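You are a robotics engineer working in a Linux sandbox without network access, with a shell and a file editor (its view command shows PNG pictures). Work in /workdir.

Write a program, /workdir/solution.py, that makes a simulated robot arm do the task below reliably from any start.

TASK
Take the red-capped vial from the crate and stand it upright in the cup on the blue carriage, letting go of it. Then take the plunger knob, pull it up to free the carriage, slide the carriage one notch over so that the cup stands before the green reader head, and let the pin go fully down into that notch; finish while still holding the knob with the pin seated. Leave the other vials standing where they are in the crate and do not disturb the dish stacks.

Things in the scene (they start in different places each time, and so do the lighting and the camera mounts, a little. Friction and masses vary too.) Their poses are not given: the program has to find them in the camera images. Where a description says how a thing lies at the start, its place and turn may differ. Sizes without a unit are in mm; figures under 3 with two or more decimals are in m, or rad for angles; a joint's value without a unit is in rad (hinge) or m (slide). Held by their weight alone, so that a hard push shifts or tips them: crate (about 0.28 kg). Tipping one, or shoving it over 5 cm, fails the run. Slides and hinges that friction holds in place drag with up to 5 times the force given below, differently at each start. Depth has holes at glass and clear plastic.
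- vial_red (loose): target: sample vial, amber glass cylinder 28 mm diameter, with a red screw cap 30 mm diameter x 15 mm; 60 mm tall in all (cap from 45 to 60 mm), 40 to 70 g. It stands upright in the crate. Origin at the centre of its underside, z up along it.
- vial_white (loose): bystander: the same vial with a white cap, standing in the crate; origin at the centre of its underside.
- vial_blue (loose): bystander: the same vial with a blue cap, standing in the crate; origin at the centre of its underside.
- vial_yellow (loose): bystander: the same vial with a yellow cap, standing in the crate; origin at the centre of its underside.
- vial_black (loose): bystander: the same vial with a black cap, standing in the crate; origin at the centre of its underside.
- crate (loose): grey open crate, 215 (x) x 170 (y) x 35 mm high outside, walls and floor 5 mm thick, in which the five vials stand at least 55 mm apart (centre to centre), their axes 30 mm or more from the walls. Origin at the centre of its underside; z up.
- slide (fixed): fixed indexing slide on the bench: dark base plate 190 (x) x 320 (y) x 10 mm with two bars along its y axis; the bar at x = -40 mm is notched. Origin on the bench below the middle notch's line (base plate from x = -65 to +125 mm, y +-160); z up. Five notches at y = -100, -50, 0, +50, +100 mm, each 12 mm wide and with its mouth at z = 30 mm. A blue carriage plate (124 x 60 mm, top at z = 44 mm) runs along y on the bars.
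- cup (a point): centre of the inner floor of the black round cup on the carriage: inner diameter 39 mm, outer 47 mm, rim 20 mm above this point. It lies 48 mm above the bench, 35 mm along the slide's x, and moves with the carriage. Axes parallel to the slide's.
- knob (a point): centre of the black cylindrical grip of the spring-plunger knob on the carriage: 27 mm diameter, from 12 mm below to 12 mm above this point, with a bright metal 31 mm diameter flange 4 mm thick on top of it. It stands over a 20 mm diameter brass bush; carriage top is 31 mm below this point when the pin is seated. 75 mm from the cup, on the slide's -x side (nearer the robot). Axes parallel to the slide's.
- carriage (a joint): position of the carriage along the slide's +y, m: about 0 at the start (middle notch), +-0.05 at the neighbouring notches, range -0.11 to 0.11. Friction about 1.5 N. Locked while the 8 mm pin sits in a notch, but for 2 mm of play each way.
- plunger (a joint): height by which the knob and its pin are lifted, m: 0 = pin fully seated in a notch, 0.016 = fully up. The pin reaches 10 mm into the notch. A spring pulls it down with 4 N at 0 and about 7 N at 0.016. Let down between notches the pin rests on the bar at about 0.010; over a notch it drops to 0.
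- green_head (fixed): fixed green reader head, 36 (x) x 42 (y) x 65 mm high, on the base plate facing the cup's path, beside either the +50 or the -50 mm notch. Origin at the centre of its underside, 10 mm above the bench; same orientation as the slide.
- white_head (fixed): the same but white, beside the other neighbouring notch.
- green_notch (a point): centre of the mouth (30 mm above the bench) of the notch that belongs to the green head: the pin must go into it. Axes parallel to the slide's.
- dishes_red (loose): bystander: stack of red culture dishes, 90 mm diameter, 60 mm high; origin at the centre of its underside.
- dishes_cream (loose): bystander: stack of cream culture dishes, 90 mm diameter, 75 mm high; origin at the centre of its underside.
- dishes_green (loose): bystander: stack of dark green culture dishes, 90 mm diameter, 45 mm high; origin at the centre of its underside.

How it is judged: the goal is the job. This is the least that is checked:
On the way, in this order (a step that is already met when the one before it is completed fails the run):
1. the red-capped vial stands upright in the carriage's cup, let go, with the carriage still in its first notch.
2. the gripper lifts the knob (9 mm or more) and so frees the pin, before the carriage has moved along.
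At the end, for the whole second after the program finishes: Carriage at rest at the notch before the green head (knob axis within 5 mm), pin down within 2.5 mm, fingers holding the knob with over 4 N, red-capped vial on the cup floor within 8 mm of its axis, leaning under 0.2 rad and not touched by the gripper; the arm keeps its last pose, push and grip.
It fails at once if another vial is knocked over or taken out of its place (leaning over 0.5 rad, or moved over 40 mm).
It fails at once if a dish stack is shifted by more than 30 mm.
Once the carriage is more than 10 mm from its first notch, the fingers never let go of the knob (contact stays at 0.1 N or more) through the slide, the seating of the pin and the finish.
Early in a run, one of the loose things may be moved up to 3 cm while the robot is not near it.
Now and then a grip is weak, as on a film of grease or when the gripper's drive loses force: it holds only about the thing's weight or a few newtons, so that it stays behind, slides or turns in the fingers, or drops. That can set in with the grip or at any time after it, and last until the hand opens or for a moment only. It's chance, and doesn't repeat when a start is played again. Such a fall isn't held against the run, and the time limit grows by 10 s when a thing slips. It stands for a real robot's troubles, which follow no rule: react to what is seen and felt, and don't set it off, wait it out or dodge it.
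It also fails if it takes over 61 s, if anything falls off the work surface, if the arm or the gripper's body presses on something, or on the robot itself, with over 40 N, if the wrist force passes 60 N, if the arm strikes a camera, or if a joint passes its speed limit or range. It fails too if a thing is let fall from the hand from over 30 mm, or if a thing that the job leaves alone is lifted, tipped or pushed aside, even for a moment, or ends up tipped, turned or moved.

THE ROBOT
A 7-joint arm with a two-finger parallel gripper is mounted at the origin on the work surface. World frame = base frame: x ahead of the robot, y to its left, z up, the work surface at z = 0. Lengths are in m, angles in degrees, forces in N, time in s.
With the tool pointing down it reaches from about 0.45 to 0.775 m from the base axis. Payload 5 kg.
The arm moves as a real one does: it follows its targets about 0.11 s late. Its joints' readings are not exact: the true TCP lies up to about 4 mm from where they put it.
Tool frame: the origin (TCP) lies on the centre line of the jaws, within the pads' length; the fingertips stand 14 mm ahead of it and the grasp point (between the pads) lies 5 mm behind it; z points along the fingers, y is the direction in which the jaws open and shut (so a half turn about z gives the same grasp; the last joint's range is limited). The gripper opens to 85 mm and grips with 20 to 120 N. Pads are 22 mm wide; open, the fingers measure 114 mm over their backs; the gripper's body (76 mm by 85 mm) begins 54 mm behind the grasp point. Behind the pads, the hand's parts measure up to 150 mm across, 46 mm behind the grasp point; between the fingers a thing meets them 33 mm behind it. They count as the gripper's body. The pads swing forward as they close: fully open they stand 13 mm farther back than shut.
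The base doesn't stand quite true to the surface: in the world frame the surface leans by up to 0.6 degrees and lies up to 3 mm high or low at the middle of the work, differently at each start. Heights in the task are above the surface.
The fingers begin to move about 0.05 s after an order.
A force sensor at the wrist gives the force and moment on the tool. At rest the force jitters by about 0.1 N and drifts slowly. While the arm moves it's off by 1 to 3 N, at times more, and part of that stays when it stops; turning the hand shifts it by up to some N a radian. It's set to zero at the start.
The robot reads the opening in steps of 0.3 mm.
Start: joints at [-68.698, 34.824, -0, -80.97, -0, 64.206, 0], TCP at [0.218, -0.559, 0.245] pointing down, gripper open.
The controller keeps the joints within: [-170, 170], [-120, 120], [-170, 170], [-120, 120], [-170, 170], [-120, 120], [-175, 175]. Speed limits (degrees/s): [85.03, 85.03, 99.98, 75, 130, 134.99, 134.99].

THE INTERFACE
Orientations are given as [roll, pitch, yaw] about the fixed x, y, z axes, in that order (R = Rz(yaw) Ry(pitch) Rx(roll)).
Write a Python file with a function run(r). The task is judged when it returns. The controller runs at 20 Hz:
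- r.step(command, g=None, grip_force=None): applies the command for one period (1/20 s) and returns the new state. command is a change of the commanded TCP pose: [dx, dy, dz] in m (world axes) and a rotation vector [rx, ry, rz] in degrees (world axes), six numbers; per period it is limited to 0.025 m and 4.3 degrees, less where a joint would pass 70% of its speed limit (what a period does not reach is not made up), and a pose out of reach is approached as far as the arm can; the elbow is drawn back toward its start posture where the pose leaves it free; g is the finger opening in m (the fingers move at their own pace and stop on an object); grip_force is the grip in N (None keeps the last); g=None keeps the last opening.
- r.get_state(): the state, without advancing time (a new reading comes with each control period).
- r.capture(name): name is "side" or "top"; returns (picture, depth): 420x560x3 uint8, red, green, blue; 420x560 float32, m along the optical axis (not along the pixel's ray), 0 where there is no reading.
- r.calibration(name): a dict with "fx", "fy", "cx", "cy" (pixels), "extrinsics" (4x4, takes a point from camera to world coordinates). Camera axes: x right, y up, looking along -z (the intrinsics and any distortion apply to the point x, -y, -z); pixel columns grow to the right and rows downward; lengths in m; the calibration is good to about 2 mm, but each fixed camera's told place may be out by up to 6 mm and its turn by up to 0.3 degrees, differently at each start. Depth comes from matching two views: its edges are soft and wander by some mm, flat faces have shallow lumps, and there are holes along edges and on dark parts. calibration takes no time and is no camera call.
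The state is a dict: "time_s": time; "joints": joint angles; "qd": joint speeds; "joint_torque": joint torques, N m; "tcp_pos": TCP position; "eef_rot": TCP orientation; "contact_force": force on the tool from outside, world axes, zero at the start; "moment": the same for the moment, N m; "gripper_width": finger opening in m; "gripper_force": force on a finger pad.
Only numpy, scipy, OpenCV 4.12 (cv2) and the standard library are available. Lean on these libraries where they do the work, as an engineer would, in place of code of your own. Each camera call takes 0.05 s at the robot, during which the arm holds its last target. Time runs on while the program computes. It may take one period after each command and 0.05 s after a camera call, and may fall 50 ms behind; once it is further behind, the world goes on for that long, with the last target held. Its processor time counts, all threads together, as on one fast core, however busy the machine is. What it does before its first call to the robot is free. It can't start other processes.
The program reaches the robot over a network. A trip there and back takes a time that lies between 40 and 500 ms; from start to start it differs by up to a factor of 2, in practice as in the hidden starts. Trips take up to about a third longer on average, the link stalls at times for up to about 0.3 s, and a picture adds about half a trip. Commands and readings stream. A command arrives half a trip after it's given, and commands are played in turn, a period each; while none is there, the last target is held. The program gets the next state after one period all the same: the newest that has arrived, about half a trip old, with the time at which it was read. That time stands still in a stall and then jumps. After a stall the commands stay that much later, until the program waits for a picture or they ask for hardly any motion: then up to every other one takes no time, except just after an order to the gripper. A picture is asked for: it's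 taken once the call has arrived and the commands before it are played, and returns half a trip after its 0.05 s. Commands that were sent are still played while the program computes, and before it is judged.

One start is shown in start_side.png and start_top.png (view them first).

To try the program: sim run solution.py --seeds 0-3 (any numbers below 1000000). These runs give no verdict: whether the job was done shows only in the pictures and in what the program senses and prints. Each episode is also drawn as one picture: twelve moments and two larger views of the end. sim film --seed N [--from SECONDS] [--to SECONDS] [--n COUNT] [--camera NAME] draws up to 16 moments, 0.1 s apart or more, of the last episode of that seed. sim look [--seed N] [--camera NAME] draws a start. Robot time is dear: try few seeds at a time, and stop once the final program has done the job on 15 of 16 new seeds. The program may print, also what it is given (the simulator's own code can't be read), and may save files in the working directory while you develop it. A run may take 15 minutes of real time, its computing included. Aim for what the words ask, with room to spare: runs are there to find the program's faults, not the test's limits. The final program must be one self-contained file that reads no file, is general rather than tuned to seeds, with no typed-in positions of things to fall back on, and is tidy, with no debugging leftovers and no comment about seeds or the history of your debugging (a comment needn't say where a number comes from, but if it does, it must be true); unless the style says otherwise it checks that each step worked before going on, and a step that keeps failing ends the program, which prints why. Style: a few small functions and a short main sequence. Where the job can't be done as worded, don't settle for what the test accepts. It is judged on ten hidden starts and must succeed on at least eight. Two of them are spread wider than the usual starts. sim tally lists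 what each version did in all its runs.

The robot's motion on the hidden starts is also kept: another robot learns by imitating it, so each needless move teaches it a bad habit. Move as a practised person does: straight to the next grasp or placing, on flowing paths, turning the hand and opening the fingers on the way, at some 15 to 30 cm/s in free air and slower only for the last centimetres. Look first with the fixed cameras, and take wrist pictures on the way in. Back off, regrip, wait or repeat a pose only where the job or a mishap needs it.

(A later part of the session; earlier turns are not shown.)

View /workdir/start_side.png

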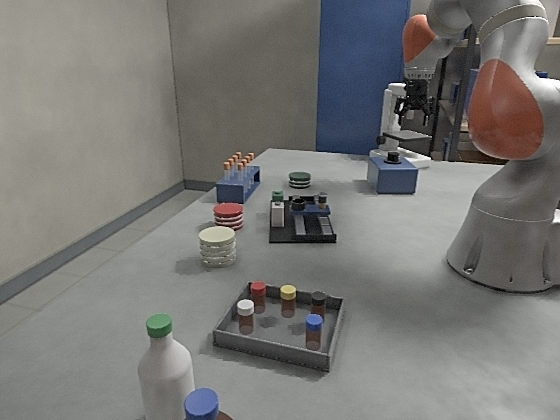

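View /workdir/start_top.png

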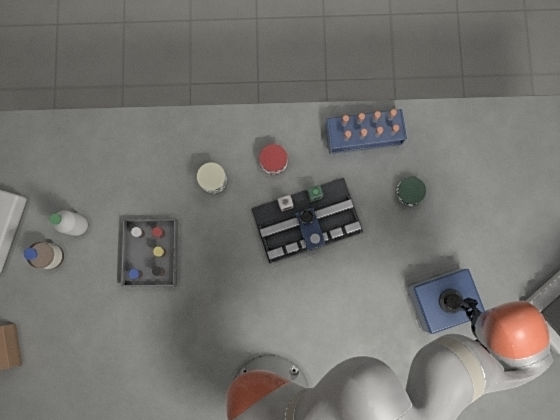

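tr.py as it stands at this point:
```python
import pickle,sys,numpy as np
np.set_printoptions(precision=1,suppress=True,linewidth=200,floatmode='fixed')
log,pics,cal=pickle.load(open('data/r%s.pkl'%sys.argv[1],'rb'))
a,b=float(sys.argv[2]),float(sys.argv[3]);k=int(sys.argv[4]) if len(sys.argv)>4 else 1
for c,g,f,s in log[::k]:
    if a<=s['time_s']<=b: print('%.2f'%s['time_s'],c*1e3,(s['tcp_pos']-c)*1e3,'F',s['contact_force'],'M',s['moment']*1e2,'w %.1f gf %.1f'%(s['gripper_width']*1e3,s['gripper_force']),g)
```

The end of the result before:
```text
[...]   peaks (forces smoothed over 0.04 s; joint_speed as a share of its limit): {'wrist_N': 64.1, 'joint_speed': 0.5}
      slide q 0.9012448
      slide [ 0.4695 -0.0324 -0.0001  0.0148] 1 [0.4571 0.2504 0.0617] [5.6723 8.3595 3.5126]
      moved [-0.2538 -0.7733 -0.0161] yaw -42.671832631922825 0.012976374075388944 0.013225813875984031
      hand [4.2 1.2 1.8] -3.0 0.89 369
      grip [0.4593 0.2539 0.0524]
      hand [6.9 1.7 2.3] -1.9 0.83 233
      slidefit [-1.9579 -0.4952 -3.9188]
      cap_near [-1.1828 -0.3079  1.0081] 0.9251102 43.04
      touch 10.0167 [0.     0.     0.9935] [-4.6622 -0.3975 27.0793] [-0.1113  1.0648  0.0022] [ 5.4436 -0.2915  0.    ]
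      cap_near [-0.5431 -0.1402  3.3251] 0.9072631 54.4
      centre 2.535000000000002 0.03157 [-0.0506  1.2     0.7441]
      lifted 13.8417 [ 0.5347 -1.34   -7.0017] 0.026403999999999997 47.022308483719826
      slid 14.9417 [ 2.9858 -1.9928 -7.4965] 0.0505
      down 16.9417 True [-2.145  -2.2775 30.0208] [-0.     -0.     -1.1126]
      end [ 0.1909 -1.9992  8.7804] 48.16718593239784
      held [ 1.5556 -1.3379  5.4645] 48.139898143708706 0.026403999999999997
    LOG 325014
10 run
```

```bash
cd /workdir; python3 tr.py 326210 5.1 6; echo; python3 tr.py 303269 15.6 16.7; echo; python3 tr.py 337359 16.5 18.3; echo;python3 tr.py 325014 18.2 19.3 2; sim film --seed 14 --from 5 --to 5.9 --n 8
```

```text
5.13 [648.1 181.2  53.6] [ 0.0 -0.0  0.0] F [0.2 0.1 0.1] M [ 0.5 -0.9 -0.6] w 47.4 gf 0.0 0.0
5.18 [648.1 181.2  53.6] [ 0.0  0.0 -0.0] F [ 0.0  0.2 -0.0] M [ 0.1 -0.3 -0.7] w 41.0 gf 0.0 0.0
5.23 [648.1 181.2  53.6] [ 0.0 -0.0  0.0] F [ 0.2  0.1 -0.1] M [ 0.3 -0.4  0.4] w 33.6 gf 0.0 0.0
5.28 [648.1 181.2  53.6] [0.1 0.0 0.1] F [0.2 0.2 2.7] M [-1.3  4.7 -0.1] w 29.3 gf 21.5 0.0
5.33 [648.1 181.2  53.6] [ 0.1 -0.0  0.1] F [-0.2  0.0  2.3] M [-0.1  5.1 -0.7] w 29.3 gf 21.5 0.0
5.38 [648.1 181.2  54.1] [ 0.0 -0.0 -0.5] F [-0.2 -0.0  2.1] M [-0.1  4.9  0.0] w 29.3 gf 21.5 0.0
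5.43 [648.1 181.1  55.5] [ 0.1 -0.0 -1.8] F [ 0.1  0.1 -0.0] M [ 1.8 -2.0 -0.1] w 29.3 gf 21.4 0.0
5.48 [648.1 181.1  58.1] [ 0.0  0.0 -4.2] F [-0.2  0.0 -1.1] M [-0.3 -0.3  0.0] w 29.3 gf 21.4 0.0
5.53 [648.1 181.0  62.2] [ 0.0  0.1 -7.4] F [ 0.1  0.0 -1.5] M [-0.7 -0.2 -0.2] w 29.6 gf 10.0 0.0
5.58 [648.0 180.7  68.0] [  0.1   0.4 -11.4] F [ 0.6  0.2 -1.6] M [-0.2 -0.7 -0.3] w 29.8 gf 2.9 0.0
5.63 [647.7 180.0  75.5] [  0.3   1.0 -15.9] F [ 0.4  0.2 -2.0] M [ 0.5 -1.0  0.1] w 29.8 gf 2.7 0.0
5.68 [647.3 178.8  84.7] [  0.6   2.0 -20.6] F [-0.1 -0.2 -1.8] M [ 1.8 -1.0 -0.5] w 29.8 gf 2.6 0.0
5.73 [646.5 176.7  95.4] [  1.3   3.6 -25.1] F [ 0.3  0.4 -1.9] M [ 1.5 -1.7 -0.3] w 29.8 gf 1.9 0.0
5.78 [645.3 173.5 107.1] [  2.1   6.1 -29.0] F [-1.1  0.5 -1.4] M [ 4.2 -2.4 -0.2] w 29.6 gf 1.5 0.0
5.83 [643.5 168.8 119.4] [  3.3   9.3 -31.9] F [-0.0  0.3 -1.6] M [ 4.1 -1.8 -0.2] w 23.2 gf 0.0 0.0
5.88 [641.2 162.5 131.5] [  4.8  13.2 -33.2] F [ 0.2  2.3 -1.5] M [ 5.8 -2.6 -0.1] w 15.2 gf 0.0 0.0

15.62 [ 394.9 -166.7   68.2] [ 0.0 -0.2  1.0] F [ 2.1 -4.1 -5.5] M [-79.1 -21.8  -0.2] w 28.1 gf 43.2 0.0
15.68 [ 394.9 -166.7   67.1] [ 0.1 -0.3  1.7] F [ 2.0 -4.2 -5.5] M [-79.4 -22.5  -0.5] w 28.1 gf 43.2 0.0
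15.72 [ 394.9 -166.7   66.0] [ 0.1 -0.3  2.4] F [ 2.1 -4.3 -5.0] M [-77.7 -20.8  -0.9] w 28.1 gf 43.2 0.0
15.78 [ 394.9 -166.7   65.3] [ 0.1 -0.3  2.4] F [ 1.9 -4.5 -5.1] M [-77.7 -20.2  -0.6] w 28.1 gf 43.1 0.0
15.82 [ 394.9 -166.7   64.9] [ 0.1 -0.3  2.0] F [ 1.9 -4.2 -5.1] M [-79.4 -21.7  -0.3] w 28.1 gf 43.1 0.0
15.88 [ 394.9 -166.7   64.5] [ 0.1 -0.3  1.5] F [ 1.9 -4.7 -5.1] M [-80.1 -24.7  -0.5] w 28.1 gf 43.1 0.0
15.93 [ 394.9 -166.7   64.2] [ 0.1 -0.2  1.2] F [ 2.1 -4.5 -5.1] M [-79.9 -24.7  -0.8] w 28.1 gf 43.1 0.0
15.97 [ 394.9 -166.7   63.8] [ 0.1 -0.3  1.0] F [ 2.2 -4.2 -4.9] M [-80.3 -24.4  -1.4] w 28.1 gf 43.0 0.0
16.02 [ 394.9 -166.7   63.5] [ 0.1 -0.3  1.0] F [ 2.3 -4.2 -4.5] M [-79.6 -23.3  -1.2] w 28.1 gf 43.0 0.0
16.07 [ 394.9 -166.7   63.1] [ 0.1 -0.3  1.0] F [ 1.9 -4.1 -4.5] M [-79.5 -23.1  -0.7] w 28.1 gf 43.0 0.0
16.12 [ 394.9 -166.7   62.8] [ 0.1 -0.3  1.0] F [ 2.2 -4.3 -4.7] M [-79.4 -23.1  -0.7] w 28.1 gf 43.0 0.0
16.18 [ 394.9 -166.7   62.4] [ 0.1 -0.3  1.0] F [ 2.0 -4.1 -4.4] M [-79.5 -23.5  -1.0] w 28.1 gf 43.0 0.0
16.23 [ 394.9 -166.7   62.1] [ 0.1 -0.2  1.0] F [ 2.1 -4.3 -4.6] M [-77.1 -23.6  -1.4] w 28.1 gf 43.0 0.0
16.27 [ 394.9 -166.7   61.7] [ 0.1 -0.3  1.0] F [ 1.1 -3.9  3.8] M [-70.3 -10.0  -0.9] w 28.1 gf 41.6 0.0
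16.32 [ 394.9 -166.7   62.8] [ 0.2 -0.3 -0.3] F [ 3.4  2.0 -3.2] M [ 22.6 -27.3  -2.7] w 27.3 gf 58.8 0.0
16.38 [ 394.9 -166.7   62.8] [ 0.1 -0.1 -0.6] F [ 2.8 -1.3 -5.1] M [-37.0 -41.1   9.8] w 26.4 gf 71.6 0.0
16.43 [ 394.9 -166.7   62.8] [ 0.0 -0.1 -0.5] F [ 2.0 -1.4 -4.5] M [-31.2 -32.3   9.3] w 26.4 gf 71.7 0.0
16.48 [ 394.9 -166.7   62.8] [ 0.0 -0.1 -0.2] F [ 1.7 -1.5 -4.6] M [-29.4 -29.1   9.0] w 26.4 gf 71.7 0.0
16.52 [ 394.9 -166.7   62.8] [ 0.1 -0.1 -0.1] F [ 2.0 -1.4 -4.4] M [-29.2 -29.4   9.1] w 26.4 gf 71.7 0.0
16.57 [ 394.9 -166.7   62.8] [ 0.1 -0.1 -0.0] F [ 2.0 -1.5 -4.6] M [-29.9 -29.7   9.2] w 26.4 gf 71.7 0.0
16.62 [ 394.9 -166.7   62.8] [ 0.1 -0.1  0.0] F [ 2.0 -1.4 -4.8] M [-30.3 -31.6   9.2] w 26.4 gf 71.7 0.0
16.68 [ 394.9 -166.7   62.8] [ 0.1 -0.2 -0.0] F [ 2.1 -1.4 -4.6] M [-31.5 -33.5   9.5] w 26.4 gf 71.7 0.0

16.52 [531.5 -97.5  65.3] [ 0.1 -0.4  3.1] F [ 1.7 -6.8 -5.4] M [-108.8  -48.1   -1.0] w 26.4 gf 44.5 0.0
16.57 [531.5 -97.5  64.9] [ 0.1 -0.4  2.6] F [ 1.8 -6.3 -5.3] M [-108.6  -51.8   -1.0] w 26.4 gf 44.6 0.0
16.62 [531.5 -97.5  64.6] [ 0.1 -0.5  2.3] F [ 1.9 -6.6 -5.1] M [-108.2  -52.5   -0.3] w 26.4 gf 44.6 0.0
16.67 [531.5 -97.5  64.2] [ 0.1 -0.4  2.1] F [ 1.7 -6.5 -4.7] M [-107.3  -50.6   -0.4] w 26.4 gf 44.6 0.0
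16.72 [531.5 -97.5  63.9] [ 0.1 -0.4  2.0] F [ 1.7 -6.5 -4.6] M [-106.8  -49.6   -0.5] w 26.4 gf 44.6 0.0
16.77 [531.5 -97.5  63.5] [ 0.1 -0.4  2.0] F [ 1.7 -6.5 -4.6] M [-106.2  -49.4   -0.5] w 26.4 gf 44.6 0.0
16.82 [531.5 -97.5  63.2] [ 0.1 -0.4  2.0] F [ 1.7 -6.4 -4.5] M [-105.5  -49.1   -0.7] w 26.4 gf 44.6 0.0
16.87 [531.5 -97.5  62.8] [ 0.1 -0.4  2.0] F [ 1.8 -6.3 -4.6] M [-105.2  -48.3   -0.3] w 26.4 gf 44.6 0.0
16.92 [531.5 -97.5  62.5] [ 0.1 -0.4  2.1] F [ 0.8 -6.4  3.5] M [-104.9  -29.2   -0.6] w 26.4 gf 45.1 0.0
16.97 [531.5 -97.5  64.6] [ 0.1 -0.5 -0.2] F [-2.2 -5.8 14.6] M [-92.3  29.4  -0.4] w 26.4 gf 46.0 0.0
17.02 [531.5 -97.5  64.6] [ 0.3 -0.4 -0.3] F [-4.7 -5.5 24.7] M [-82.6  77.8  -0.6] w 26.4 gf 46.9 0.0
17.07 [531.5 -97.5  64.6] [ 0.3 -0.4 -0.5] F [-7.3 -5.0 34.6] M [-73.5 126.0  -0.5] w 26.4 gf 47.7 0.0
17.12 [531.5 -97.5  64.6] [ 0.4 -0.5 -0.6] F [-9.6 -4.5 44.5] M [-64.5 173.3  -0.3] w 26.4 gf 48.5 0.0
17.17 [531.5 -97.5  64.6] [ 0.5 -0.5 -0.6] F [-11.3  -4.2  51.0] M [-57.9 208.6  -0.7] w 26.4 gf 49.1 0.0
17.22 [531.5 -97.5  64.6] [ 0.3 -0.5 -0.2] F [-6.7 -4.9 20.9] M [-75.4 113.9  -0.7] w 26.4 gf 46.8 0.0
17.27 [531.5 -97.5  64.6] [ 0.2 -0.5 -0.0] F [-1.6 -5.9  3.8] M [-94.0  15.8  -0.5] w 26.4 gf 45.4 0.0
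17.32 [531.5 -97.5  64.6] [ 0.1 -0.4  0.0] F [-0.3 -6.2  0.4] M [-98.7 -11.0  -1.4] w 26.4 gf 45.1 0.0
17.37 [531.5 -97.5  64.6] [ 0.1 -0.4  0.0] F [ 0.2 -6.3 -0.1] M [-100.8  -18.9   -1.4] w 26.4 gf 45.1 0.0
17.42 [531.5 -97.5  64.6] [ 0.1 -0.4  0.0] F [ 0.3 -6.3 -0.2] M [-100.7  -21.2   -1.3] w 26.4 gf 45.1 0.0
17.47 [531.5 -97.5  64.6] [ 0.1 -0.4  0.0] F [ 0.4 -6.2 -0.2] M [-100.8  -22.0   -1.1] w 26.4 gf 45.1 0.0
17.52 [531.5 -97.5  64.6] [ 0.1 -0.4  0.0] F [ 0.3 -6.2 -0.2] M [-101.6  -21.5   -0.4] w 26.4 gf 45.1 0.0
17.57 [531.5 -97.5  64.6] [ 0.1 -0.4  0.0] F [ 0.2 -6.2 -0.1] M [-101.1  -22.6   -1.5] w 26.4 gf 45.1 0.0
17.62 [531.5 -97.5  64.6] [ 0.1 -0.4  0.1] F [ 0.4 -6.3 -0.1] M [-101.2  -22.1   -1.1] w 26.4 gf 45.1 0.0
17.67 [531.5 -97.5  64.6] [ 0.1 -0.4  0.1] F [ 0.4 -6.3 -0.1] M [-101.6  -23.1   -1.1] w 26.4 gf 45.1 0.0
17.72 [531.5 -97.5  64.6] [ 0.1 -0.4  0.0] F [ 0.4 -6.2 -0.1] M [-101.9  -23.2   -1.5] w 26.4 gf 45.1 0.0
17.77 [531.5 -97.5  64.6] [ 0.1 -0.4  0.0] F [ 0.4 -6.2 -0.1] M [-101.3  -24.1   -1.0] w 26.4 gf 45.1 0.0
17.82 [531.5 -97.5  64.6] [ 0.1 -0.4  0.0] F [ 0.5 -6.3 -0.1] M [-101.7  -24.1   -1.2] w 26.4 gf 45.1 0.0
17.87 [531.5 -97.5  64.6] [ 0.1 -0.4  0.0] F [ 0.4 -6.3 -0.1] M [-101.4  -24.8   -1.2] w 26.4 gf 45.1 0.0
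17.92 [531.5 -97.5  64.6] [ 0.2 -0.4  0.0] F [ 0.4 -6.2 -0.2] M [-102.1  -25.2   -1.2] w 26.4 gf 45.1 0.0
17.97 [531.5 -97.5  64.6] [ 0.1 -0.4  0.1] F [ 0.6 -6.2 -0.2] M [-101.7  -25.4   -1.3] w 26.4 gf 45.1 0.0
18.02 [531.5 -97.5  64.6] [ 0.1 -0.4  0.1] F [ 0.4 -6.4 -0.1] M [-101.9  -25.9   -1.2] w 26.4 gf 45.1 0.0
18.07 [531.5 -97.5  64.6] [ 0.1 -0.4  0.0] F [ 0.5 -6.3 -0.2] M [-102.4  -27.1   -1.6] w 26.4 gf 45.1 0.0
18.12 [531.5 -97.5  64.6] [ 0.1 -0.4  0.0] F [ 0.6 -6.4 -0.2] M [-102.1  -26.7   -1.5] w 26.4 gf 45.1 0.0
18.17 [531.5 -97.5  64.6] [ 0.1 -0.4  0.0] F [ 0.6 -6.3 -0.2] M [-102.0  -26.8   -0.5] w 26.4 gf 45.1 0.0
18.22 [531.5 -97.5  64.6] [ 0.1 -0.4  0.0] F [ 0.5 -6.2 -0.1] M [-102.6  -26.6   -0.7] w 26.4 gf 45.1 0.048
18.27 [531.5 -97.5  64.6] [ 0.1 -0.4  0.0] F [ 0.5 -6.3 -0.2] M [-101.7  -27.4   -0.6] w 26.4 gf 45.1 0.048

18.29 [429.1  23.8  63.8] [ 0.3 -0.1  0.1] F [ 1.0 -2.1 -2.0] M [-36.8 -36.5  -0.7] w 27.0 gf 22.6 0.048
18.39 [429.1  23.8  63.8] [ 0.0 -0.1  0.0] F [-1.5 -1.6 -0.1] M [-1.2  1.2 -1.9] w 41.0 gf 0.0 0.048
18.49 [429.1  23.8  63.8] [0.0 0.0 0.0] F [-1.4 -1.7  0.0] M [-1.8  1.3 -1.8] w 47.9 gf 0.0 0.048
18.59 [429.1  23.8  63.8] [ 0.0  0.0 -0.0] F [-1.5 -1.7 -0.1] M [-1.1  1.0 -1.9] w 47.9 gf 0.0 0.048
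18.69 [429.1  23.8  65.3] [ 0.0  0.0 -1.5] F [-1.4 -1.7 -0.2] M [-1.7  1.1 -2.3] w 47.9 gf 0.0 0.048
18.79 [428.9  23.2  70.6] [ 0.2  0.6 -6.5] F [-1.5 -1.6 -0.6] M [-1.2  1.3 -2.5] w 47.9 gf 0.0 0.048
18.89 [427.7  19.7  81.3] [  1.3   4.0 -15.2] F [-1.3 -1.3 -1.3] M [-0.3  1.2 -2.0] w 47.9 gf 0.0 0.048
18.99 [424.1   9.3  96.7] [  4.5  13.4 -24.4] F [-1.1 -0.9 -1.2] M [ 2.7 -0.3 -2.5] w 47.9 gf 0.0 0.048
19.09 [417.4 -10.4 114.0] [  9.6  28.6 -30.5] F [-1.3  0.0 -0.4] M [ 7.6 -1.6 -2.4] w 47.9 gf 0.0 0.048
picture: /workdir/pics/part_0_14.png
```

View /workdir/pics/part_0_14.png

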